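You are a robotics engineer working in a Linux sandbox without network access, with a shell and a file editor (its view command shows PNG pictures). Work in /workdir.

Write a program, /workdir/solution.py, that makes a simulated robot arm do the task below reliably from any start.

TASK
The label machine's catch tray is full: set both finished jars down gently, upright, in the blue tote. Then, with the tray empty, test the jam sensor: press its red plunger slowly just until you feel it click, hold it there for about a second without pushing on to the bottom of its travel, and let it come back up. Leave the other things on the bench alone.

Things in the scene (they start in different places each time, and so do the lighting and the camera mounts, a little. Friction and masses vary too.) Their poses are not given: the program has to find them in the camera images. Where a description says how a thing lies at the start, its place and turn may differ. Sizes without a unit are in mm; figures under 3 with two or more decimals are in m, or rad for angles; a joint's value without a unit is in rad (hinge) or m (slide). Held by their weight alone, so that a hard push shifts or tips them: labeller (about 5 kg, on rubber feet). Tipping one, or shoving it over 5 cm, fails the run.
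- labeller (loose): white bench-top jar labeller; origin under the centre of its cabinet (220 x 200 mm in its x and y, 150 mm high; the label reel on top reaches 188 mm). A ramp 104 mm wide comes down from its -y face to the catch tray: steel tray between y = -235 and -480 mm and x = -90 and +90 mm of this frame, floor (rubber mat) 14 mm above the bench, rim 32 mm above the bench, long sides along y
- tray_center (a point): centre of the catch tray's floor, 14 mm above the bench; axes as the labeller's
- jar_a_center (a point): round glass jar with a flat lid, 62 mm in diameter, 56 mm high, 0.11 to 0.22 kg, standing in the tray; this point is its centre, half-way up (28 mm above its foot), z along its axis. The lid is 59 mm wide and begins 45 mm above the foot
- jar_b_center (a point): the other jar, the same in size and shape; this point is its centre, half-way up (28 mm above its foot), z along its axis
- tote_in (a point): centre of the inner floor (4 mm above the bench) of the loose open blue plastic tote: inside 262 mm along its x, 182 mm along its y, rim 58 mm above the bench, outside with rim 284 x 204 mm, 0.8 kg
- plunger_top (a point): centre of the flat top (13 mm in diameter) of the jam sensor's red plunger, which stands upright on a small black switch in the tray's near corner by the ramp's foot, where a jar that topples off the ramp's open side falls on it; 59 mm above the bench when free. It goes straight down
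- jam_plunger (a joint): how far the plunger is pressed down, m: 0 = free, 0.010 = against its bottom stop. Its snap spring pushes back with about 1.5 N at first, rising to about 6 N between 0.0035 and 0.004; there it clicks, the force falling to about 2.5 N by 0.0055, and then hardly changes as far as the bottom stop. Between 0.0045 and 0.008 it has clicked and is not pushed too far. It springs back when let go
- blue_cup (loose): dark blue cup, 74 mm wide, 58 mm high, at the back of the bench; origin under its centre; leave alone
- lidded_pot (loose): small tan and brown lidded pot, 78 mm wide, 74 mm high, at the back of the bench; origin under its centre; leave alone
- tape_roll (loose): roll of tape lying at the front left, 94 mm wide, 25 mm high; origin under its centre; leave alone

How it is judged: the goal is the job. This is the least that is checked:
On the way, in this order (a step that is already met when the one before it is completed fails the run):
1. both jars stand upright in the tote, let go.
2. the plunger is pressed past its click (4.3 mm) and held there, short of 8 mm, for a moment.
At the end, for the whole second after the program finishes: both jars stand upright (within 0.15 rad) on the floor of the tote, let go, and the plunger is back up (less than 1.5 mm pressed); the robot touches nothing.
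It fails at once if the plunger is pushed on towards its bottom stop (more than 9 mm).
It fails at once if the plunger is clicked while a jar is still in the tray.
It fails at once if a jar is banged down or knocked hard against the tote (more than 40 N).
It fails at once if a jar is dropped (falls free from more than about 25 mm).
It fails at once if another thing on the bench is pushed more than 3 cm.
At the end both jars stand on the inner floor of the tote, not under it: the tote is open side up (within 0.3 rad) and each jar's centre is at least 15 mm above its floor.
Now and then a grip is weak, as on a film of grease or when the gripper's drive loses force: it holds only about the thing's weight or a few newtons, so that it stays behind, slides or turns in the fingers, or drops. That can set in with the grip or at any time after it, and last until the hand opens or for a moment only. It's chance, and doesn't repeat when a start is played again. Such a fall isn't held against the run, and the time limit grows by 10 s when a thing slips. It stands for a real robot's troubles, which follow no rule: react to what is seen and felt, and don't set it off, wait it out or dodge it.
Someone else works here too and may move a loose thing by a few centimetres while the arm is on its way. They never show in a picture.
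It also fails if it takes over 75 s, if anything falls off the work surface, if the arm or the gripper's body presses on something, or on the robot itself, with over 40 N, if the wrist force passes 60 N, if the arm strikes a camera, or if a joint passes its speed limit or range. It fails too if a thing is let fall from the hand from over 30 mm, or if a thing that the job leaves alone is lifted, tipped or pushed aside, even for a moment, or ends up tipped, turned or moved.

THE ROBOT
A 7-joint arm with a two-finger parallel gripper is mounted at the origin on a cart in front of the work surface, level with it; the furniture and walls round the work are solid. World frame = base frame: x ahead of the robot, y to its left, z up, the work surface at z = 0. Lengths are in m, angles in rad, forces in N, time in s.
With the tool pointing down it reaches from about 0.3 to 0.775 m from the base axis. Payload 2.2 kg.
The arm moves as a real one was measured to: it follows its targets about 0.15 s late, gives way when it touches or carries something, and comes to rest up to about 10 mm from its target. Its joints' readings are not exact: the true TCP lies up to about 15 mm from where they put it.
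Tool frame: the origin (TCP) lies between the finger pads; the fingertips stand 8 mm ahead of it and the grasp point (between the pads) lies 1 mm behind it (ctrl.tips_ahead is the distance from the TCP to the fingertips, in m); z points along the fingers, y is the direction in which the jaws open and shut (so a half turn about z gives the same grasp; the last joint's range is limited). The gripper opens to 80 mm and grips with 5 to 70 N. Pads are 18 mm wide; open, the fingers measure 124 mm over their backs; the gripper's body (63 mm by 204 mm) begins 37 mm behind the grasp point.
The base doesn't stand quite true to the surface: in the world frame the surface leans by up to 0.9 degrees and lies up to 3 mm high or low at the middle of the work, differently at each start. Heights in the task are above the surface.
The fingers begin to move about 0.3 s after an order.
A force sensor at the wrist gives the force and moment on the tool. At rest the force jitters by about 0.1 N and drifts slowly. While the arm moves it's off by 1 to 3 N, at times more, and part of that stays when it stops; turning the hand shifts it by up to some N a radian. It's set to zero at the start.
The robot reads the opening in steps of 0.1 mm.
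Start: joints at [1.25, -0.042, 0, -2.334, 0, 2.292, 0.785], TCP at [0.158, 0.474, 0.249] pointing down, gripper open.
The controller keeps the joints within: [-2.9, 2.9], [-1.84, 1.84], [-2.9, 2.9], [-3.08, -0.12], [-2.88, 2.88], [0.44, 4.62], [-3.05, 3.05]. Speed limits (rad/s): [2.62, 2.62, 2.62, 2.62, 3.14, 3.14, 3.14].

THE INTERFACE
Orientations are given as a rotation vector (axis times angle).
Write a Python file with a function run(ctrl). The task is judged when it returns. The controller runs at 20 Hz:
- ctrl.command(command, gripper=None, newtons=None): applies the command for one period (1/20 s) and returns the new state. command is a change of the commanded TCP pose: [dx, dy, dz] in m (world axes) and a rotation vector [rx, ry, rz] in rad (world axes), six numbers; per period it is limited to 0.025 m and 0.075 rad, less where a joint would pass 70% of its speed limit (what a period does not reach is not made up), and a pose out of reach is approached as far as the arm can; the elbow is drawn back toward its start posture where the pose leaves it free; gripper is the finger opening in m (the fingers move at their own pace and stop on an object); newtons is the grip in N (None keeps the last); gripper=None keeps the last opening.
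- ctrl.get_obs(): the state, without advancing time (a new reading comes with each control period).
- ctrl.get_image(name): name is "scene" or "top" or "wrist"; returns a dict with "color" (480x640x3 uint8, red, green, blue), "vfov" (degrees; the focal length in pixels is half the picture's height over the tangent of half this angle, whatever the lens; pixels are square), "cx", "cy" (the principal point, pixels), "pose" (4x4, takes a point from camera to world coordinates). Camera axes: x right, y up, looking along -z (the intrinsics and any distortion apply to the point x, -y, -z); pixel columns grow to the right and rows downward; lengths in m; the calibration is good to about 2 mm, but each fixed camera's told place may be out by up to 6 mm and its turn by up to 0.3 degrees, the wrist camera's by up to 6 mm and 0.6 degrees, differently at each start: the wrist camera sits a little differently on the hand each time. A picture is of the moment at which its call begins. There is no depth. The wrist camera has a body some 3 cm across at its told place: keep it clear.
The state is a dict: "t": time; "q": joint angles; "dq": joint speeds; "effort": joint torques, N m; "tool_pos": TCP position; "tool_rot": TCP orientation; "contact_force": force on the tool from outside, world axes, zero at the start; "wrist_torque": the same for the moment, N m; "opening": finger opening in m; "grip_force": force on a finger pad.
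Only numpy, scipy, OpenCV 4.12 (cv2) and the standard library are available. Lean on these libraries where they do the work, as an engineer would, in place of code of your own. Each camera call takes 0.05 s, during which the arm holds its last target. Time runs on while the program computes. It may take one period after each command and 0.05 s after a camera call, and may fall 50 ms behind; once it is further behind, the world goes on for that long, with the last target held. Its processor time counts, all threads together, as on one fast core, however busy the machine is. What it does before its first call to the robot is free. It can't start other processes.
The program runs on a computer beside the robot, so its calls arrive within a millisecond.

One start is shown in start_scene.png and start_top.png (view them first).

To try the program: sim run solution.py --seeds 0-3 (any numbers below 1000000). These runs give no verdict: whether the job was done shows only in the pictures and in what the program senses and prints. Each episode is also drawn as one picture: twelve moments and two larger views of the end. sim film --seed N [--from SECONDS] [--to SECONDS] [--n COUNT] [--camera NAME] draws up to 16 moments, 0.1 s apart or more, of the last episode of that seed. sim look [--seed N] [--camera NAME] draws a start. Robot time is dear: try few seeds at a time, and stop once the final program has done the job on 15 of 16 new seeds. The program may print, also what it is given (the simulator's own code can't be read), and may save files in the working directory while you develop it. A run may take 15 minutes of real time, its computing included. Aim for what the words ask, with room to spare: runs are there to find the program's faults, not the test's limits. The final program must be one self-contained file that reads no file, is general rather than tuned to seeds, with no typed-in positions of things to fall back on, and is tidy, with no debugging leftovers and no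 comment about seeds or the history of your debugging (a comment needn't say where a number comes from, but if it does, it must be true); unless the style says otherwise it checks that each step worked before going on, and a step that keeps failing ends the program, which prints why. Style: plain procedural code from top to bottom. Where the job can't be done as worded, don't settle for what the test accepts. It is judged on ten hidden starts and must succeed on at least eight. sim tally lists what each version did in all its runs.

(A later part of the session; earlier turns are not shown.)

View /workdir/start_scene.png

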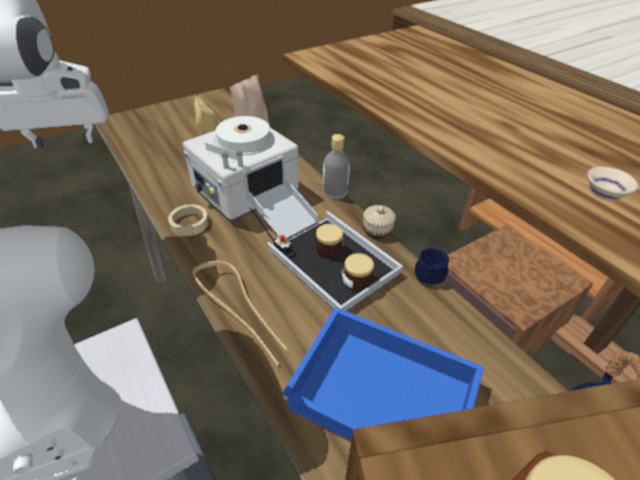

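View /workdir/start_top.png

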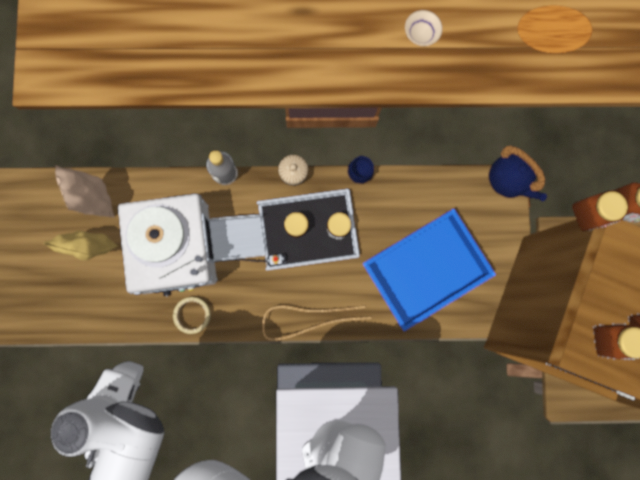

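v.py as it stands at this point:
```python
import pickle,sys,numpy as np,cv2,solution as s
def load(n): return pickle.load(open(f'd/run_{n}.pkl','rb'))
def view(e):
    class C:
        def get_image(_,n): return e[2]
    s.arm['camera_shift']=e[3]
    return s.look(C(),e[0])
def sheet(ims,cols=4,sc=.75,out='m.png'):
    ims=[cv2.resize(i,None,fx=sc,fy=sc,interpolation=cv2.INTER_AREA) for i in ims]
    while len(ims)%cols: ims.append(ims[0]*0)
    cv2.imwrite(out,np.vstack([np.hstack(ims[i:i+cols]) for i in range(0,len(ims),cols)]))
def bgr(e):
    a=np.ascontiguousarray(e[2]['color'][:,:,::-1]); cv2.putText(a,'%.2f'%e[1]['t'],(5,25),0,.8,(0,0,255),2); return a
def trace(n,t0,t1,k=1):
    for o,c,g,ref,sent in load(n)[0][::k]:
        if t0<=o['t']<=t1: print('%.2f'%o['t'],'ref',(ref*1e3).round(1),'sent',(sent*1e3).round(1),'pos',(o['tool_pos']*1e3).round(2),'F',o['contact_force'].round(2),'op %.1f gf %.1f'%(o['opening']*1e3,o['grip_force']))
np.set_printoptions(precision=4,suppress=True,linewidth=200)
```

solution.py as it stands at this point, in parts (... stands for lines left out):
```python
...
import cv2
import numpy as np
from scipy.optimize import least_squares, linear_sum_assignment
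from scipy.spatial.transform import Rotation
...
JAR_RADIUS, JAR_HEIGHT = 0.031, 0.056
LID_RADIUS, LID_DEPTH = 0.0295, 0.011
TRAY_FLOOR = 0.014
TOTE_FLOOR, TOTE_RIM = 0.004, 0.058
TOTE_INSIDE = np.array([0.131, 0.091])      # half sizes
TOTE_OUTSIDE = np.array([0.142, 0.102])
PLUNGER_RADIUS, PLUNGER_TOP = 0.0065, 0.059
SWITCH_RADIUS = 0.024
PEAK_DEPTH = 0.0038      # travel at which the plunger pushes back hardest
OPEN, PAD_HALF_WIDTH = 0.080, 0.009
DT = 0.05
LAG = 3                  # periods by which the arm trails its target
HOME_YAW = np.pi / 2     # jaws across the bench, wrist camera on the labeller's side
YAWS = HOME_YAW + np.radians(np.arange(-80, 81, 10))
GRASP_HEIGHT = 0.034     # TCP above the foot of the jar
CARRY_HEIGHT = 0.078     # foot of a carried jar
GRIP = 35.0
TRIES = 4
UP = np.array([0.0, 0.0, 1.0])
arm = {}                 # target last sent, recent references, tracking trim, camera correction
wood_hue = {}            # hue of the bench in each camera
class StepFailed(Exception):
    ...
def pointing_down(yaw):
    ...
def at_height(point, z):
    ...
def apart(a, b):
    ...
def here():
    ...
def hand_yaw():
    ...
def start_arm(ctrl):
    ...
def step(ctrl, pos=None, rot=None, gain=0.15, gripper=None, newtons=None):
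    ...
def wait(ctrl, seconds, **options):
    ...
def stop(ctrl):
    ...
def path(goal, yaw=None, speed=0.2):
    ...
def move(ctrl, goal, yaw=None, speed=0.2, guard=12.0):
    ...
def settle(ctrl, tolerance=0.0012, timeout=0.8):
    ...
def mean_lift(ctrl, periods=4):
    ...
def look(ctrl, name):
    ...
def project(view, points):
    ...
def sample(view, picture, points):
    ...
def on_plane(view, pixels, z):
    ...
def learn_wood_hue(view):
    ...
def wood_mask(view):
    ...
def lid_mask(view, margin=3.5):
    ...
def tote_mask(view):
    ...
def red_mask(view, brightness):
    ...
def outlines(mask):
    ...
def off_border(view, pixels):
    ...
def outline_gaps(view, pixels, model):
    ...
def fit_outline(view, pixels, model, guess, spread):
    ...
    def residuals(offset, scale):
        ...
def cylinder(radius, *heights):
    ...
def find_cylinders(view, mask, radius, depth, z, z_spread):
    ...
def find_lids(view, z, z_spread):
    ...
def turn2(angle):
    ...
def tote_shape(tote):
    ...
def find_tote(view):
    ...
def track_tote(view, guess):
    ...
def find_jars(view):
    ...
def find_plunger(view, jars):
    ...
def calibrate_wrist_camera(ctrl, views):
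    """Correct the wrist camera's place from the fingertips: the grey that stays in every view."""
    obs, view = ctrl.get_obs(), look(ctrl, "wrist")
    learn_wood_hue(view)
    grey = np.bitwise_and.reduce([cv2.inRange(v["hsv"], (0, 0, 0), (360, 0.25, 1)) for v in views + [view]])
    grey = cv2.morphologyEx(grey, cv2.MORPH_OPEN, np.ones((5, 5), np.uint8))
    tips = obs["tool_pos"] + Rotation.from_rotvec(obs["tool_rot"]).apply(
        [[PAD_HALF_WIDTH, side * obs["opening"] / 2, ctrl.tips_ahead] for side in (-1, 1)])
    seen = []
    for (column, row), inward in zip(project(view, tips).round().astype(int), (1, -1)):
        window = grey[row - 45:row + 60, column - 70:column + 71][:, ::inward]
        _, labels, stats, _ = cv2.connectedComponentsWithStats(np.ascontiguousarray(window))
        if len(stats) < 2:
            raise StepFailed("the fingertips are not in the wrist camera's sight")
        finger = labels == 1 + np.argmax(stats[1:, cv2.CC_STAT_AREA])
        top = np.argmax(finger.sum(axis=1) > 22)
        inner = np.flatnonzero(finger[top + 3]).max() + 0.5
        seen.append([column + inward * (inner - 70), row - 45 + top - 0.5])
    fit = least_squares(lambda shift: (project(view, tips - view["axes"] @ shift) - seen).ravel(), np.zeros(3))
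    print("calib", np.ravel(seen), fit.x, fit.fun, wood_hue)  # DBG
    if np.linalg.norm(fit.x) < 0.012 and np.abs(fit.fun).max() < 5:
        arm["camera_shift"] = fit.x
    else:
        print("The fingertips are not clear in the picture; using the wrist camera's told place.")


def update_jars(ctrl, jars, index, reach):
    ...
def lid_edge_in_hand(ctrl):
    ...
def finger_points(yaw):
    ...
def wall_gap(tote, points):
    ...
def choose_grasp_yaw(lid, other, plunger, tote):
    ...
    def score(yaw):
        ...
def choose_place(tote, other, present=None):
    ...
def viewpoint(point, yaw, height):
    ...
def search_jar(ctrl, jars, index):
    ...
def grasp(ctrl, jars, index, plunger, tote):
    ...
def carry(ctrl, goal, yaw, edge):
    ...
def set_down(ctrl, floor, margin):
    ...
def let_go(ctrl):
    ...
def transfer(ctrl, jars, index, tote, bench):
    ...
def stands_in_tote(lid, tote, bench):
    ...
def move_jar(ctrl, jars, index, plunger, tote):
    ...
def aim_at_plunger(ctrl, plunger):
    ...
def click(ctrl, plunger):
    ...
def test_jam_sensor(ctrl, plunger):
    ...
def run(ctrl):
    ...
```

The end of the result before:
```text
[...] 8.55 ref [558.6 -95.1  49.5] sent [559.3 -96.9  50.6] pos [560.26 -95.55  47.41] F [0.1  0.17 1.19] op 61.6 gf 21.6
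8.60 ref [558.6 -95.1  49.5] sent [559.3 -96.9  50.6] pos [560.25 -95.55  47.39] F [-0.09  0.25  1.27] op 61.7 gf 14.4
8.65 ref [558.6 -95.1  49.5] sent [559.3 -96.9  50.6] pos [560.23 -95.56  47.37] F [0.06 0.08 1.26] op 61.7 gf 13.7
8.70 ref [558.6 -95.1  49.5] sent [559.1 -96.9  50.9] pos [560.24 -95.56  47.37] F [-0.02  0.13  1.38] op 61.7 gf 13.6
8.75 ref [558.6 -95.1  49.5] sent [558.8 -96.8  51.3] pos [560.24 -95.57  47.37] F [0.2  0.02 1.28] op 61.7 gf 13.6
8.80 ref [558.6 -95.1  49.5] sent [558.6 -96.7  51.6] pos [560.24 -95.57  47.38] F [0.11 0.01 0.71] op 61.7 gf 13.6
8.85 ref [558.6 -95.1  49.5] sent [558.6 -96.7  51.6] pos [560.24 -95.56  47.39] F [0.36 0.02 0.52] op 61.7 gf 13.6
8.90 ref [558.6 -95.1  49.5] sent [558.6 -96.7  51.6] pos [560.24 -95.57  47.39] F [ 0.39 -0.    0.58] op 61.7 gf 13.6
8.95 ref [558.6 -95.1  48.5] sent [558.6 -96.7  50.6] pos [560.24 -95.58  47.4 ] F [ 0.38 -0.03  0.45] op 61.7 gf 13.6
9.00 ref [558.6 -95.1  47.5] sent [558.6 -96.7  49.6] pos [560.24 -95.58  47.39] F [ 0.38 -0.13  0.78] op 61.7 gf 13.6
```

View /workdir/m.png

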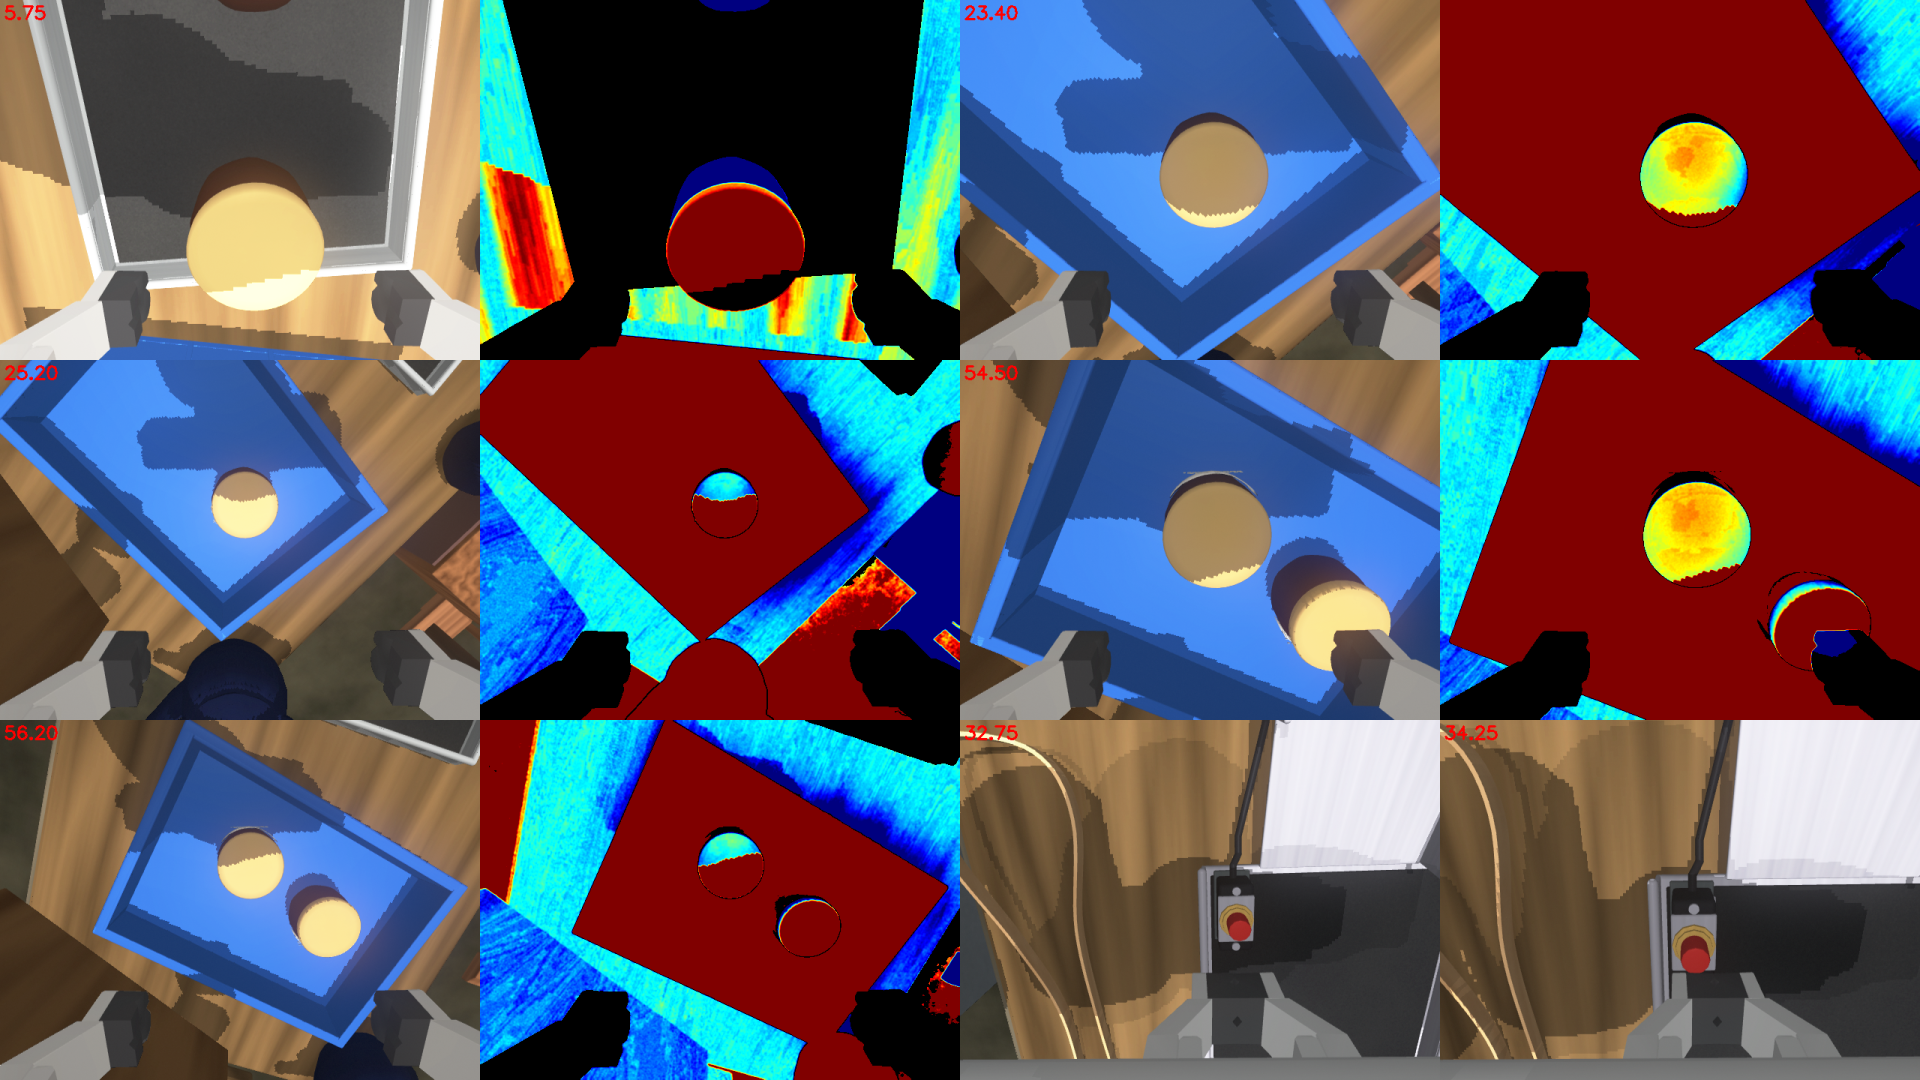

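```bash
cd /workdir; python3 -c "
from v import *
for n,hue in ((2243114,31.7),(2243200,32.9),(2242900,33.5),(2242919,32.8)):
    log,ims=load(n); s.wood_hue['wrist']=hue
    print('==',n, ims[1][2]['vfov'])
    last=-1; out=[]
    for o,c,g,ref,sent in log:
        if abs(o['grip_force']-last)>1.5 and o['opening']>.02: out.append('%.2f:%.0f'%(o['t'],o['grip_force'])); last=o['grip_force']
    print(' '.join(out))
    ed=[]
    for e in ims:
        if e[0]=='wrist' and e[1]['grip_force']>20:
            class C:
                def get_obs(_): return e[1]
                def get_image(_,n): return e[2]
            s.arm['camera_shift']=e[3]; ed.append(s.lid_edge_in_hand(C()))
    print((np.array(ed)*1e3).round(1))
    for e in ims[-2:]:
        v=view(e); print(s.find_cylinders(v,s.red_mask(v,.2),.0065,.011,.063,.02), v['origin'])
    e=ims[1]; from scipy.spatial.transform import Rotation as R
    print(R.from_rotvec(e[1]['tool_rot']).inv().apply(e[2]['pose'][:3,3]-e[1]['tool_pos']))
"
```

```text
== 2243114 61.12513326431223
8.30:1 8.35:35 8.55:22 8.60:14 10.50:0 16.10:35 21.85:0 31.85:35 32.10:13 32.15:11 32.70:35 33.35:0 38.85:35 39.00:20 39.05:11 41.10:0 46.85:35 52.95:0
[38.3 38.3 38.3 38.3 38.3 38.3 38.3 38.3 38.3 38.3 38.3 38.3 38.3 38.3 38.3 37.3 37.3 37.3 37.3 37.3 37.3 37.3 37.3 37.3 37.3 37.3 37.3 37.3 37.3 37.3 37.3 37.3]
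[] [ 0.4618 -0.2331  0.2211]
[] [ 0.4594 -0.232   0.329 ]
[ 0.0698 -0.0123 -0.0849]
== 2243200 61.12513326431223
8.00:1 8.05:35 14.60:0 22.75:35 22.95:11 23.00:9 24.90:0 30.95:35 37.75:0
[35.5 35.5 35.5 35.5 35.5 35.3 35.3 35.3 35.3 35.3 35.3 35.3 35.3 35.3 35.3 35.3 35.3 35.3 36.5 36.5 36.5 36.5 36.5 36.5 36.5 36.5 36.5 36.5 36.5 36.5 36.5 36.5 36.5 36.5 36.5 36.8]
[array([0.4766, 0.1711, 0.0634])] [0.4631 0.2489 0.2171]
[array([0.4758, 0.1727, 0.065 ])] [0.4659 0.2483 0.1828]
[ 0.0698 -0.0123 -0.0849]
== 2242900 61.12513326431223
8.35:35 14.25:0 22.15:35 28.60:0
[35.8 35.8 35.8 35.8 35.8 35.8 35.8 35.8 35.8 35.8 35.8 35.8 35.8 35.8 35.8 35.8 35.8 35.8 35.8 35.8 35.8 35.8 35.5 35.5 35.5 35.5 35.5 35.5 35.5 35.5 35.5]
[array([0.4941, 0.0941, 0.06  ])] [0.4758 0.1591 0.2104]
[array([0.4938, 0.0961, 0.0624])] [0.4797 0.1657 0.1806]
[ 0.0698 -0.0123 -0.0849]
== 2242919 61.12513326431223
8.35:1 8.40:35 14.30:0 22.50:35 28.55:0
[34.8 35.  34.8 34.8 34.8 35.  34.8 34.8 34.8 34.8 34.8 34.8 34.8 34.8 34.8 35.8 35.8 35.8 35.8 35.8 35.8 35.8 35.8 35.8 35.8 35.8 35.8 35.8 35.8 35.8 35.5 35.8]
[array([0.4697, 0.0823, 0.0612])] [0.4446 0.1547 0.2185]
[array([0.4689, 0.0835, 0.0631])] [0.4608 0.1506 0.1803]
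[ 0.0698 -0.0123 -0.0849]
```

```bash
cd /workdir; python3 -c "
from v import *
o=[]
for n in (2243114,2243200,2242900,2242919):
    log,ims=load(n)
    es=[e for e in ims if e[0]=='wrist' and not e[3].any()]
    print([e[1]['t'] for e in es])
    g=np.bitwise_and.reduce([cv2.inRange(view(e)['hsv'],(0,0,0),(360,.25,1)) for e in es])
    cr=lambda a: np.ascontiguousarray(np.hstack([a[300:420,140:260],a[300:420,470:590]]))
    o+=[cr(bgr(e)) for e in (es[0],es[1],es[2],es[-1])]+[cr(cv2.cvtColor(g,8))]
sheet(o,5,1.6)
"
```

View /workdir/m.png

```text
[0.05, 0.85, 1.65, 2.45, 2.75]
[0.1, 0.9, 1.7, 2.5, 2.55]
[0.05, 0.85, 1.65, 2.45, 2.8]
[0.05, 0.85, 1.65, 2.45, 2.65]
```

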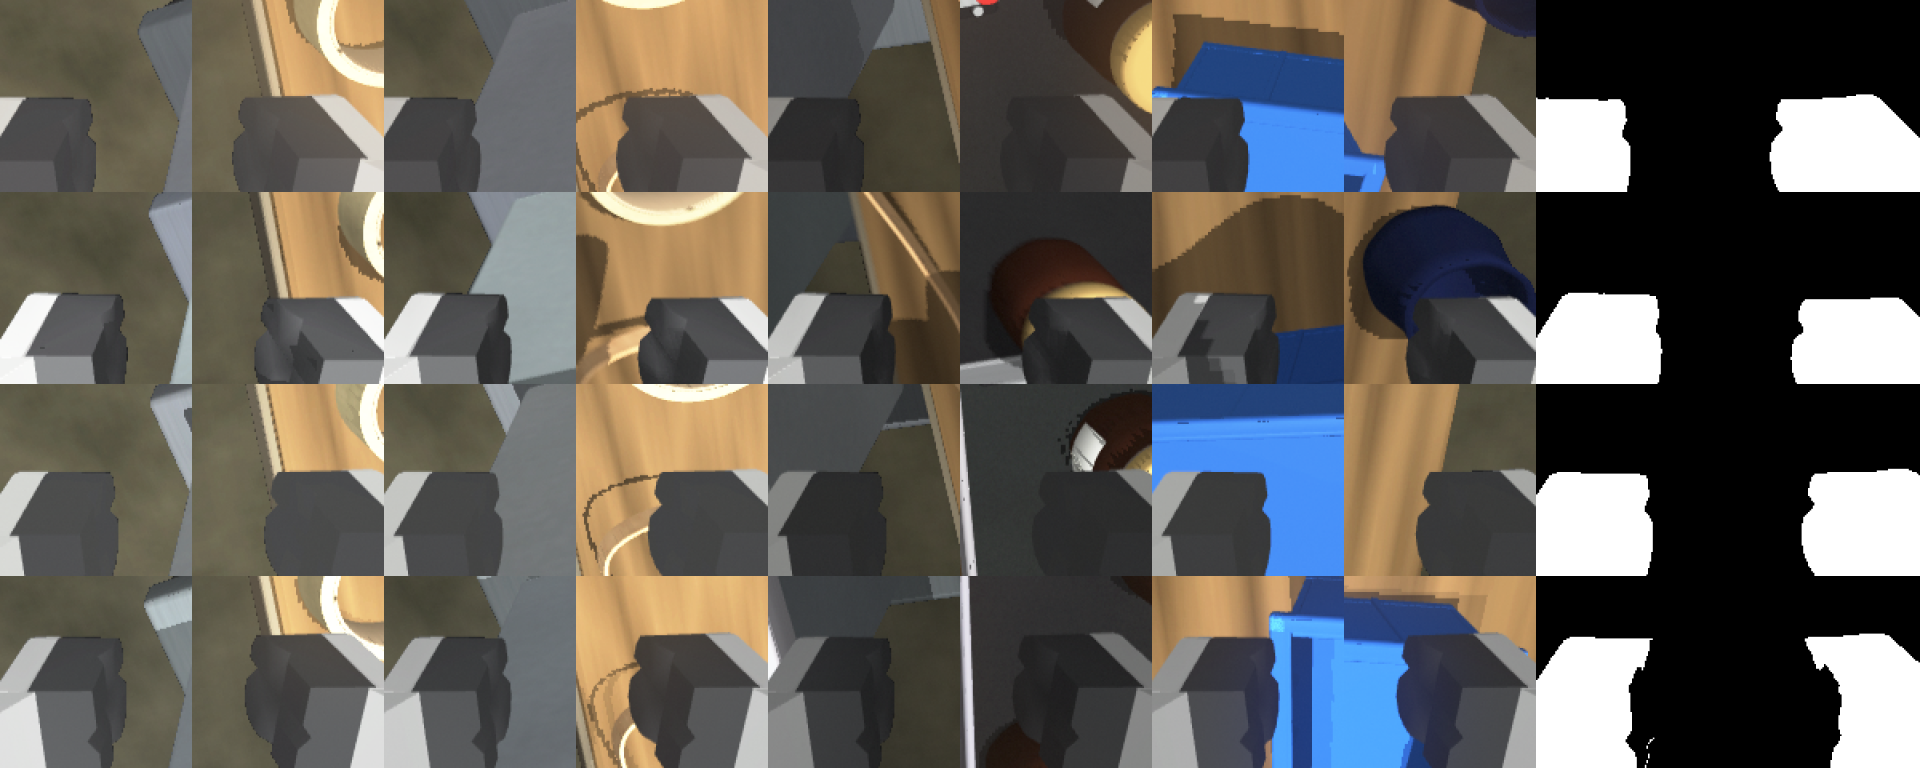

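```bash
cd /workdir; python3 - <<'E'
s=open('solution.py').read()
a=s.index('    grey = np.bitwise_and.reduce'); b=s.index('    tips = obs["tool_pos"]')
s=s[:a]+'''    colourful = np.mean([v["hsv"][..., 1] * v["hsv"][..., 2] for v in views + [view]], axis=0)
    colourful = np.clip(colourful * 1600, 0, 255).astype(np.uint8)
'''+s[b:]
s=s.replace('''        window = grey[row - 45:row + 60, column - 70:column + 71][:, ::inward]
        _, labels, stats, _ = cv2.connectedComponentsWithStats(np.ascontiguousarray(window))
''','''        window = colourful[row - 45:row + 60, column - 70:column + 71][:, ::inward].copy()
        _, grey = cv2.threshold(window, 0, 255, cv2.THRESH_BINARY_INV | cv2.THRESH_OTSU)
        grey = cv2.morphologyEx(grey, cv2.MORPH_OPEN, np.ones((5, 5), np.uint8))
        DBG.append(np.hstack([window, grey]))  # DBG
        _, labels, stats, _ = cv2.connectedComponentsWithStats(grey)
''').replace("\narm = {}","\nDBG = []  # DBG\narm = {}")
s=s.replace("the grey that stays in every view","the grey that stays from view to view")
open('solution.py','w').write(s)
E
cat > t5.py <<'E'
from v import *
for n in sys.argv[1:]:
    log,ims=load(n)
    es=[e for e in ims if e[0]=='wrist' and not e[3].any()]
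    class C:
        tips_ahead=.008
        def get_obs(_): return es[-1][1]
        def get_image(_,n): return es[-1][2]
    s.calibrate_wrist_camera(C(),[view(e) for e in es[:-1]])
sheet(s.DBG,4,1.6)
E
python3 t5.py 2240155 2243114 2243200 2242900 2242919
```

View /workdir/m.png

```text
calib [218.5 366.5 525.5 363.5] [-0.0026 -0.005   0.0009] [-0.0008 -1.4074  0.0008  1.4084] {'wrist': 33.78993606567383}
calib [195.5 360.5 500.5 360.5] [ 0.0036 -0.004   0.0002] [ 0.0001  0.0876 -0.0001 -0.0877] {'wrist': 31.718042373657227}
calib [215.5 362.5 514.5 366.5] [-0.0011 -0.0058 -0.002 ] [ 0.0013  2.0892 -0.0013 -2.0906] {'wrist': 32.896156311035156}
calib [209.5 354.5 522.5 353.5] [-0.0008 -0.0016  0.0029] [-0.0002 -0.409   0.0002  0.4093] {'wrist': 33.498756408691406}
calib [214.5 337.5 508.5 336.5] [-0.0004  0.0012 -0.0039] [-0.0002 -0.426   0.0002  0.4263] {'wrist': 32.78728103637695}
```

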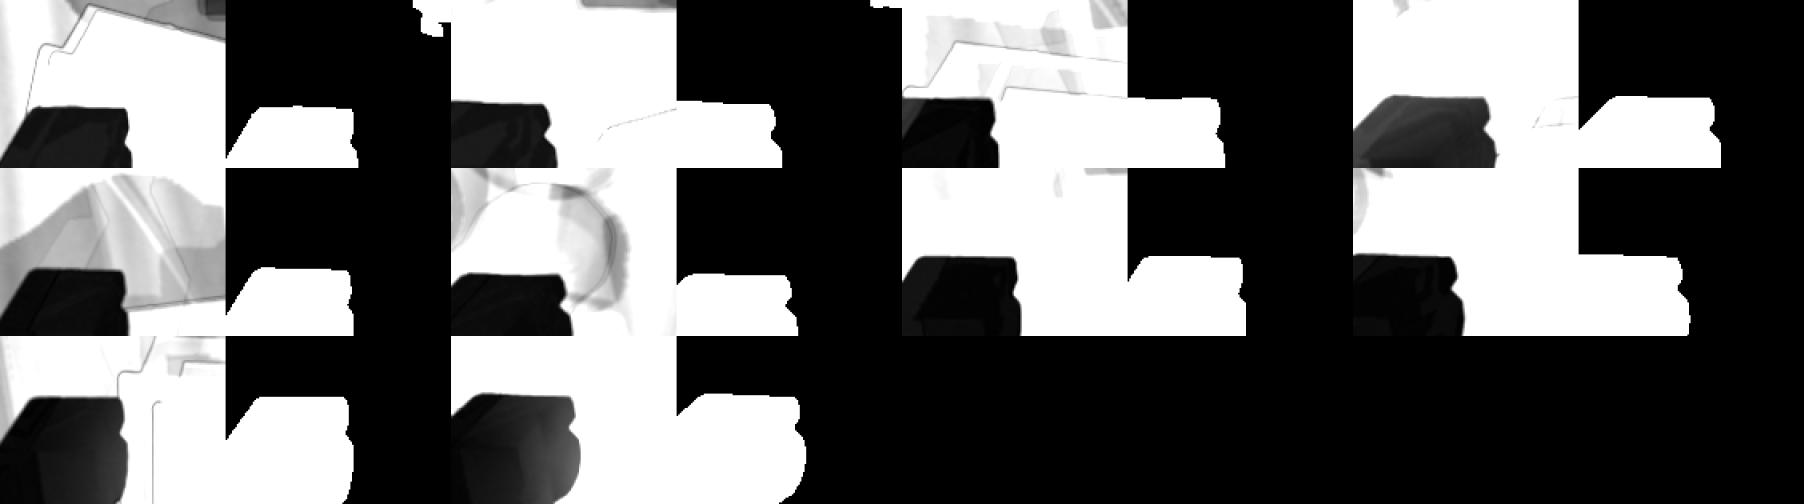

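```bash
cd /workdir; python3 -c "
from v import *
trace(2242900,4.6,8.0,2);print(); trace(2242900,11.8,14.6,1);print(); trace(2242919,20,22.2,2)"
```

```text
4.70 ref [ 575.3 -108.3  137.1] sent [ 573.4 -109.5  141.6] pos [ 576.9  -110.1   140.34] F [-0.04  0.17  0.21] op 80.5 gf 0.0
4.80 ref [ 575.9 -102.8  128.9] sent [ 573.5 -104.1  133.4] pos [ 576.03 -109.25  139.46] F [-0.1  -0.45 -0.59] op 80.5 gf 0.0
4.90 ref [576.6 -95.6 118.1] sent [574.1 -97.1 122.5] pos [ 574.25 -105.02  135.87] F [-0.5   0.03 -0.27] op 80.5 gf 0.0
5.00 ref [577.3 -89.  108.3] sent [575.4 -90.8 111.7] pos [571.83 -97.11 129.5 ] F [-0.38 -0.54 -0.09] op 80.5 gf 0.0
5.10 ref [577.8 -85.1 102.4] sent [577.  -87.6 104.6] pos [570.76 -88.7  120.11] F [-0.75 -0.82 -0.21] op 80.5 gf 0.0
5.20 ref [577.8 -84.5 101.6] sent [578.3 -88.1 102.6] pos [571.39 -83.16 109.98] F [-0.42  0.32 -0.79] op 80.5 gf 0.0
5.30 ref [577.8 -84.5 101.6] sent [579.5 -89.1 101.5] pos [571.92 -82.18 102.96] F [ 0.05  0.5  -1.61] op 80.5 gf 0.0
5.40 ref [577.8 -84.5 101.6] sent [580.7 -89.7 101.3] pos [573.01 -84.38 101.29] F [-0.12  0.23 -0.3 ] op 80.5 gf 0.0
5.50 ref [577.8 -84.5 101.6] sent [581.9 -89.5 101.3] pos [574.89 -86.75 102.61] F [-0.23 -0.45 -0.46] op 80.5 gf 0.0
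5.60 ref [577.8 -84.5 101.6] sent [582.6 -88.8 100.9] pos [576.63 -87.45 103.76] F [-0.05 -0.22 -0.09] op 80.5 gf 0.0
5.70 ref [577.8 -84.5 101.6] sent [582.9 -88.  100.3] pos [577.71 -86.54 104.  ] F [-0.38  0.33  0.22] op 80.5 gf 0.0
5.80 ref [577.8 -84.5 101.6] sent [582.8 -87.5  99.6] pos [578.33 -85.15 103.33] F [-0.08 -0.02 -0.37] op 80.5 gf 0.0
5.95 ref [577.8 -84.5 100.4] sent [582.6 -87.4  98. ] pos [578.87 -84.16 101.77] F [-0.06  0.09 -0.21] op 80.5 gf 0.0
6.05 ref [577.9 -84.5  96.8] sent [582.4 -87.5  94.5] pos [578.97 -84.31 100.82] F [-0.33 -0.2   0.24] op 80.5 gf 0.0
6.15 ref [578.  -84.5  91.3] sent [582.2 -87.5  89.1] pos [578.46 -84.48  98.8 ] F [-0.41 -0.26 -0.13] op 80.5 gf 0.0
6.25 ref [578.1 -84.4  84.3] sent [582.2 -87.5  82.1] pos [577.3  -84.46  94.81] F [-0.72  0.46  0.54] op 80.5 gf 0.0
6.35 ref [578.3 -84.4  76.6] sent [582.6 -87.4  74.1] pos [575.85 -84.28  88.81] F [-0.35  1.07 -0.55] op 80.5 gf 0.0
6.45 ref [578.4 -84.3  68.8] sent [583.5 -87.4  66.1] pos [575.01 -84.13  81.44] F [ 0.01 -0.39 -0.09] op 80.5 gf 0.0
6.55 ref [578.5 -84.3  61.8] sent [584.6 -87.5  58.8] pos [575.43 -84.2   73.26] F [-0.59  0.23 -0.44] op 80.5 gf 0.0
6.65 ref [578.6 -84.2  56.3] sent [585.5 -87.5  53.2] pos [576.45 -84.3   65.01] F [ 0.07  1.   -0.92] op 80.5 gf 0.0
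6.75 ref [578.7 -84.2  52.7] sent [586.1 -87.4  49.7] pos [577.72 -84.4   57.82] F [ 0.49  0.69 -0.09] op 80.5 gf 0.0
6.85 ref [578.7 -84.2  51.5] sent [586.3 -87.4  48.8] pos [578.99 -84.51  52.73] F [-0.43  0.08 -1.09] op 80.5 gf 0.0
6.95 ref [578.7 -84.2  51.5] sent [586.2 -87.3  49.3] pos [580.09 -84.59  50.35] F [-0.31  0.26 -0.86] op 80.5 gf 0.0
7.05 ref [578.7 -84.2  51.5] sent [585.7 -87.1  49.7] pos [580.9  -84.66  50.35] F [ 0.11 -0.02 -0.15] op 80.5 gf 0.0
7.15 ref [578.7 -84.2  51.5] sent [585. -87.  50.] pos [581.42 -84.76  50.61] F [ 0.11 -0.15 -0.4 ] op 80.5 gf 0.0
7.25 ref [578.7 -84.2  51.5] sent [584.2 -86.8  50.3] pos [581.4  -84.74  50.52] F [-0.02 -0.18 -0.29] op 80.5 gf 0.0
7.35 ref [578.7 -84.2  51.5] sent [583.4 -86.7  50.6] pos [581.36 -84.69  50.43] F [-0.37 -0.18 -0.3 ] op 80.5 gf 0.0
7.45 ref [578.7 -84.2  51.5] sent [582.6 -86.5  50.9] pos [581.33 -84.63  50.35] F [-0.24 -0.07 -0.22] op 80.5 gf 0.0
7.55 ref [578.7 -84.2  51.5] sent [581.8 -86.4  51.3] pos [581.29 -84.59  50.28] F [-0.19 -0.14 -0.41] op 80.5 gf 0.0
7.65 ref [578.7 -84.2  51.5] sent [581.1 -86.3  51.6] pos [581.25 -84.57  50.21] F [-0.22 -0.3  -0.21] op 80.5 gf 0.0
7.75 ref [578.7 -84.2  51.5] sent [580.3 -86.2  52. ] pos [581.21 -84.58  50.15] F [-0.19 -0.16 -0.29] op 80.5 gf 0.0
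7.85 ref [578.7 -84.2  51.5] sent [579.6 -86.   52.4] pos [581.17 -84.61  50.09] F [-0.19 -0.26 -0.22] op 80.5 gf 0.0
7.95 ref [578.7 -84.2  51.5] sent [579.6 -86.   52.4] pos [581.05 -84.6   49.97] F [-0.38 -0.12 -0.1 ] op 80.5 gf 0.0

11.80 ref [ 472.  -234.1  104. ] sent [ 470.7 -234.9  110.2] pos [ 470.49 -228.71  116.16] F [-0.52  0.11 -2.37] op 61.5 gf 34.9
11.85 ref [ 472.  -234.1   98.1] sent [ 470.9 -235.5  104.1] pos [ 470.05 -229.02  115.91] F [ 0.04  0.02 -2.07] op 61.5 gf 34.9
11.90 ref [ 472.  -234.1   91.5] sent [ 471.2 -236.1   97.1] pos [ 469.36 -229.2   114.81] F [ 0.29 -0.05 -0.78] op 61.5 gf 34.9
11.95 ref [ 472.  -234.1   84.6] sent [ 471.6 -236.7   89.6] pos [ 468.6  -229.26  112.21] F [ 0.46  0.76 -1.26] op 61.5 gf 34.9
12.00 ref [ 472.  -234.1   77.7] sent [ 472.1 -237.3   82.1] pos [ 467.83 -229.24  107.76] F [ 0.06  0.7  -1.46] op 61.5 gf 34.9
12.05 ref [ 472.  -234.1   71.2] sent [ 472.7 -237.9   74.9] pos [ 467.18 -229.25  101.58] F [-0.14 -0.5  -1.58] op 61.5 gf 34.9
12.10 ref [ 472.  -234.1   65.3] sent [ 473.3 -238.5   68.4] pos [ 466.55 -229.17   93.97] F [-0.46 -0.5  -0.79] op 61.5 gf 34.9
12.15 ref [ 472.  -234.1   60.4] sent [ 473.9 -239.1   62.9] pos [ 465.84 -229.08   85.55] F [-0.52 -0.21 -1.51] op 61.5 gf 34.9
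12.20 ref [ 472.  -234.1   56.7] sent [ 474.5 -239.7   58.6] pos [ 465.35 -229.14   77.08] F [-1.23 -0.33 -1.98] op 61.5 gf 34.9
12.25 ref [ 472.  -234.1   54.4] sent [ 475.1 -240.3   55.8] pos [ 465.44 -229.53   69.31] F [-1.2   0.42 -1.26] op 61.5 gf 34.9
12.30 ref [ 472.  -234.1   53.6] sent [ 475.7 -240.9   54.4] pos [ 466.11 -230.22   62.71] F [-1.48  0.37 -1.99] op 61.5 gf 34.9
12.35 ref [ 472.  -234.1   53.6] sent [ 476.3 -241.5   54. ] pos [ 467.25 -231.18   57.59] F [-0.17  0.32 -3.13] op 61.5 gf 34.9
12.40 ref [ 472.  -234.1   53.6] sent [ 476.9 -242.    53.9] pos [ 468.63 -232.26   54.06] F [-0.11  0.22 -2.5 ] op 61.5 gf 34.9
12.45 ref [ 472.  -234.1   53.6] sent [ 477.4 -242.3   53.9] pos [ 470.13 -233.37   52.14] F [ 0.14 -0.23 -3.33] op 61.5 gf 34.9
12.50 ref [ 472.  -234.1   53.6] sent [ 477.7 -242.4   54.2] pos [ 471.61 -234.41   51.6 ] F [ 0.22 -0.25 -2.67] op 61.5 gf 34.9
12.55 ref [ 472.  -234.1   53.6] sent [ 477.7 -242.4   54.2] pos [ 473.05 -235.34   52.07] F [-0.1  -0.46 -2.29] op 61.5 gf 34.9
12.60 ref [ 472.  -234.1   53.6] sent [ 477.7 -242.4   54.2] pos [ 474.25 -236.02   52.88] F [ 0.01 -0.18 -1.85] op 61.5 gf 34.9
12.65 ref [ 472.  -234.1   52.6] sent [ 477.7 -242.4   53.2] pos [ 475.08 -236.45   53.45] F [ 0.12 -0.38 -1.79] op 61.5 gf 34.9
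12.70 ref [ 472.  -234.1   51.6] sent [ 477.7 -242.4   52.2] pos [ 475.39 -236.62   53.67] F [-0.18 -0.11 -2.  ] op 61.5 gf 34.9
12.75 ref [ 472.  -234.1   50.6] sent [ 477.7 -242.4   51.2] pos [ 475.38 -236.6    53.63] F [-0.24 -0.38 -2.09] op 61.5 gf 34.9
12.80 ref [ 472.  -234.1   49.6] sent [ 477.7 -242.4   50.2] pos [ 475.31 -236.56   53.49] F [-0.21 -0.21 -2.03] op 61.5 gf 34.9
12.85 ref [ 472.  -234.1   48.6] sent [ 477.7 -242.4   49.2] pos [ 475.12 -236.48   53.11] F [-0.39 -0.28 -2.17] op 61.5 gf 34.9
12.90 ref [ 472.  -234.1   47.6] sent [ 477.7 -242.4   48.2] pos [ 474.83 -236.33   52.47] F [ 0.13  0.26 -2.17] op 61.5 gf 34.9
12.95 ref [ 472.  -234.1   46.6] sent [ 477.7 -242.4   47.2] pos [ 474.41 -236.13   51.6 ] F [ 0.37  0.25 -2.06] op 61.5 gf 34.9
13.00 ref [ 472.  -234.1   45.6] sent [ 477.7 -242.4   46.2] pos [ 473.89 -235.9    50.53] F [-0.21  0.15 -2.29] op 61.5 gf 34.9
13.05 ref [ 472.  -234.1   44.6] sent [ 477.7 -242.4   45.2] pos [ 473.47 -235.72   49.47] F [-0.1  -0.09 -2.15] op 61.5 gf 34.9
13.10 ref [ 472.  -234.1   43.6] sent [ 477.7 -242.4   44.2] pos [ 473.15 -235.6    48.39] F [-0.42 -0.11 -2.18] op 61.5 gf 34.9
13.15 ref [ 472.  -234.1   42.6] sent [ 477.7 -242.4   43.2] pos [ 472.97 -235.53   47.37] F [ 0.04 -0.11 -2.28] op 61.5 gf 34.9
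13.20 ref [ 472.  -234.1   41.6] sent [ 477.7 -242.4   42.2] pos [ 472.86 -235.52   46.36] F [-0.51  0.11 -2.11] op 61.5 gf 34.9
13.25 ref [ 472.  -234.1   40.6] sent [ 477.7 -242.4   41.2] pos [ 472.83 -235.51   45.39] F [-0.55 -0.28 -2.18] op 61.5 gf 34.9
13.30 ref [ 472.  -234.1   39.6] sent [ 477.7 -242.4   40.2] pos [ 472.82 -235.53   44.43] F [-0.75 -0.49 -2.16] op 61.5 gf 34.9
13.35 ref [ 472.  -234.1   38.6] sent [ 477.7 -242.4   39.2] pos [ 472.83 -235.55   43.46] F [-0.28 -0.39 -1.4 ] op 61.5 gf 34.9
13.40 ref [ 472.  -234.1   37.6] sent [ 477.7 -242.4   38.2] pos [ 472.85 -235.57   42.5 ] F [-0.42 -0.24 -1.76] op 61.5 gf 34.9
13.45 ref [ 472.  -234.1   36.6] sent [ 477.7 -242.4   37.2] pos [ 472.84 -235.6    41.5 ] F [-0.1  -0.08 -1.99] op 61.5 gf 34.9
13.50 ref [ 472.  -234.1   35.6] sent [ 477.7 -242.4   36.2] pos [ 472.84 -235.61   40.52] F [ 0.1   0.53 -2.17] op 61.5 gf 34.9
13.55 ref [ 472.  -234.1   34.6] sent [ 477.7 -242.4   35.2] pos [ 472.84 -235.62   39.52] F [-0.61 -0.21 -2.56] op 61.5 gf 34.9
13.60 ref [ 472.  -234.1   33.6] sent [ 477.7 -242.4   34.2] pos [ 472.83 -235.65   38.52] F [-0.28 -0.26 -2.97] op 61.5 gf 34.9
13.65 ref [ 472.  -234.1   32.6] sent [ 477.7 -242.4   33.2] pos [ 472.82 -235.66   37.52] F [ 0.24  0.06 -2.39] op 61.5 gf 34.9
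13.70 ref [ 472.  -234.1   31.6] sent [ 477.7 -242.4   32.2] pos [ 472.83 -235.68   36.74] F [-3.58  1.91  8.19] op 61.5 gf 34.9
13.75 ref [ 472.  -234.1   31.6] sent [ 477.7 -242.4   32.2] pos [ 473.13 -235.89   36.9 ] F [-0.96  0.09  1.22] op 61.5 gf 34.9
13.80 ref [ 472.  -234.1   31.6] sent [ 477.7 -242.4   32.2] pos [ 473.21 -235.94   36.86] F [-1.67  0.65  2.4 ] op 61.5 gf 34.9
13.85 ref [ 472.  -234.1   31.6] sent [ 477.7 -242.4   32.2] pos [ 473.2  -235.96   36.86] F [-1.54  0.55  2.25] op 61.5 gf 34.9
13.90 ref [ 472.  -234.1   31.6] sent [ 477.7 -242.4   32.2] pos [ 473.21 -235.95   36.86] F [-1.5   0.71  2.13] op 61.5 gf 34.9
13.95 ref [ 472.  -234.1   31.6] sent [ 477.7 -242.4   32.2] pos [ 473.21 -235.95   36.86] F [-1.44  0.8   2.17] op 61.5 gf 34.9
14.00 ref [ 472.  -234.1   31.6] sent [ 477.7 -242.4   32.2] pos [ 473.19 -235.97   36.86] F [-1.62  0.73  2.28] op 61.5 gf 34.9
14.05 ref [ 472.  -234.1   31.6] sent [ 477.7 -242.4   32.2] pos [ 473.2  -235.96   36.86] F [-1.39  0.7   2.21] op 61.5 gf 34.9
14.10 ref [ 472.  -234.1   31.6] sent [ 477.7 -242.4   32.2] pos [ 473.2  -235.96   36.86] F [-1.58  0.78  2.27] op 61.5 gf 34.9
14.15 ref [ 472.  -234.1   31.6] sent [ 477.7 -242.4   32.2] pos [ 473.22 -235.95   36.86] F [-1.4   0.73  2.1 ] op 61.5 gf 34.9
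14.20 ref [ 472.  -234.1   31.6] sent [ 477.7 -242.4   32.2] pos [ 473.21 -235.94   36.86] F [-1.5   0.85  1.99] op 61.5 gf 34.9
14.25 ref [ 472.  -234.1   31.6] sent [ 477.7 -242.4   32.2] pos [ 473.24 -236.02   36.8 ] F [-0.4   0.05 -0.15] op 63.7 gf 0.0
14.30 ref [ 472.  -234.1   31.6] sent [ 477.7 -242.4   32.2] pos [ 473.35 -236.1    36.52] F [-0.15  0.09 -0.13] op 67.7 gf 0.0
14.35 ref [ 472.  -234.1   31.6] sent [ 477.7 -242.4   32.2] pos [ 473.41 -236.18   36.12] F [-0.07 -0.2  -0.26] op 72.3 gf 0.0
14.40 ref [ 472.  -234.1   31.6] sent [ 477.7 -242.4   32.2] pos [ 473.46 -236.22   35.73] F [-0.28 -0.2  -0.35] op 76.8 gf 0.0
14.45 ref [ 472.  -234.1   31.6] sent [ 477.7 -242.4   32.2] pos [ 473.52 -236.25   35.42] F [-0.43  0.09 -0.38] op 78.9 gf 0.0
14.50 ref [ 472.  -234.1   32.6] sent [ 477.7 -242.4   33.1] pos [ 473.59 -236.31   35.25] F [-0.29  0.03 -0.35] op 79.6 gf 0.0
14.55 ref [ 472.  -234.1   35.3] sent [ 477.4 -242.    35.3] pos [ 473.66 -236.35   35.19] F [-0.4  -0.09 -0.39] op 79.8 gf 0.0
14.60 ref [ 472.  -234.1   39.7] sent [ 477.2 -241.7   39.1] pos [ 473.84 -236.44   35.32] F [-0.61 -0.17 -0.28] op 79.9 gf 0.0

20.00 ref [561.3  34.9 101.8] sent [567.8  33.6  99.8] pos [563.92  33.89 100.51] F [ 0.34 -0.22  0.26] op 80.0 gf 0.0
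20.10 ref [561.3  34.9 101.8] sent [567.   33.9 100.2] pos [564.49  33.97 100.75] F [ 0.19 -0.08 -0.04] op 80.0 gf 0.0
20.20 ref [561.3  34.9 101.8] sent [566.   34.1 100.5] pos [564.77  34.02 100.87] F [ 0.2  -0.06  0.21] op 80.0 gf 0.0
20.30 ref [561.3  34.9 101.8] sent [564.9  34.4 100.8] pos [564.84  34.06 100.9 ] F [ 0.03 -0.22  0.09] op 80.0 gf 0.0
20.40 ref [561.3  34.9 101.8] sent [563.9  34.6 101. ] pos [564.64  34.4  100.73] F [ 0.42 -0.16  0.08] op 80.0 gf 0.0
20.50 ref [561.3  34.9 101.8] sent [562.9  34.7 101.4] pos [564.09  34.93 100.23] F [-0.05 -0.25  0.36] op 80.0 gf 0.0
20.60 ref [561.3  34.9 101.8] sent [562.1  34.7 101.9] pos [563.55  34.98  99.58] F [ 0.17 -0.19  0.09] op 80.0 gf 0.0
20.70 ref [561.3  34.9 101.8] sent [561.5  34.6 102.6] pos [563.21  34.84  99.07] F [ 0.04 -0.12 -0.05] op 80.0 gf 0.0
20.85 ref [561.3  34.9 100.6] sent [561.   34.6 102.3] pos [563.14  34.8   98.73] F [-0.07 -0.26  0.16] op 80.0 gf 0.0
20.95 ref [561.4  34.8  97. ] sent [560.4  34.6  99.6] pos [563.05  34.85  98.52] F [-0.16  0.07  0.1 ] op 80.0 gf 0.0
21.05 ref [561.4  34.7  91.5] sent [560.   34.5  94.9] pos [562.26  34.7   97.62] F [ 0.08 -0.18 -0.14] op 80.0 gf 0.0
21.15 ref [561.5  34.6  84.6] sent [559.9  34.5  88.2] pos [560.5   34.39  95.76] F [-0.13 -0.06  0.91] op 80.0 gf 0.0
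21.25 ref [561.6  34.5  76.9] sent [560.4  34.5  79.9] pos [558.11  34.07  92.89] F [-0.54  0.1   0.9 ] op 80.0 gf 0.0
21.35 ref [561.6  34.4  69.2] sent [561.6  34.5  71. ] pos [556.44  34.01  87.69] F [0.17 0.27 0.61] op 80.0 gf 0.0
21.45 ref [561.7  34.3  62.2] sent [562.9  34.6  62.9] pos [555.8   34.1   79.51] F [0.61 0.21 0.43] op 80.0 gf 0.0
21.55 ref [561.8  34.2  56.7] sent [564.2  34.6  56.1] pos [555.06  34.07  69.76] F [-0.95  0.21 -0.19] op 80.0 gf 0.0
21.65 ref [561.8  34.1  53.2] sent [565.4  34.6  51.6] pos [555.51  33.97  61.3 ] F [ 0.43  0.24 -0.14] op 80.0 gf 0.0
21.75 ref [561.8  34.1  52. ] sent [566.6  34.6  49.8] pos [557.23  33.96  55.41] F [-0.63  0.06 -0.57] op 80.0 gf 0.0
21.85 ref [561.8  34.1  52. ] sent [567.7  34.7  49.7] pos [559.3   34.1   52.25] F [-0.58  0.1  -0.41] op 80.0 gf 0.0
21.95 ref [561.8  34.1  52. ] sent [568.3  34.6  49.7] pos [561.49  34.33  51.64] F [-0.35 -0.05  0.57] op 80.0 gf 0.0
22.05 ref [561.8  34.1  52. ] sent [568.4  34.6  49.8] pos [563.15  34.54  52.25] F [0.35 0.63 0.41] op 80.0 gf 0.0
22.15 ref [561.8  34.1  52. ] sent [568.4  34.6  49.8] pos [563.79  34.63  52.62] F [0.36 0.05 0.12] op 80.0 gf 0.0
```

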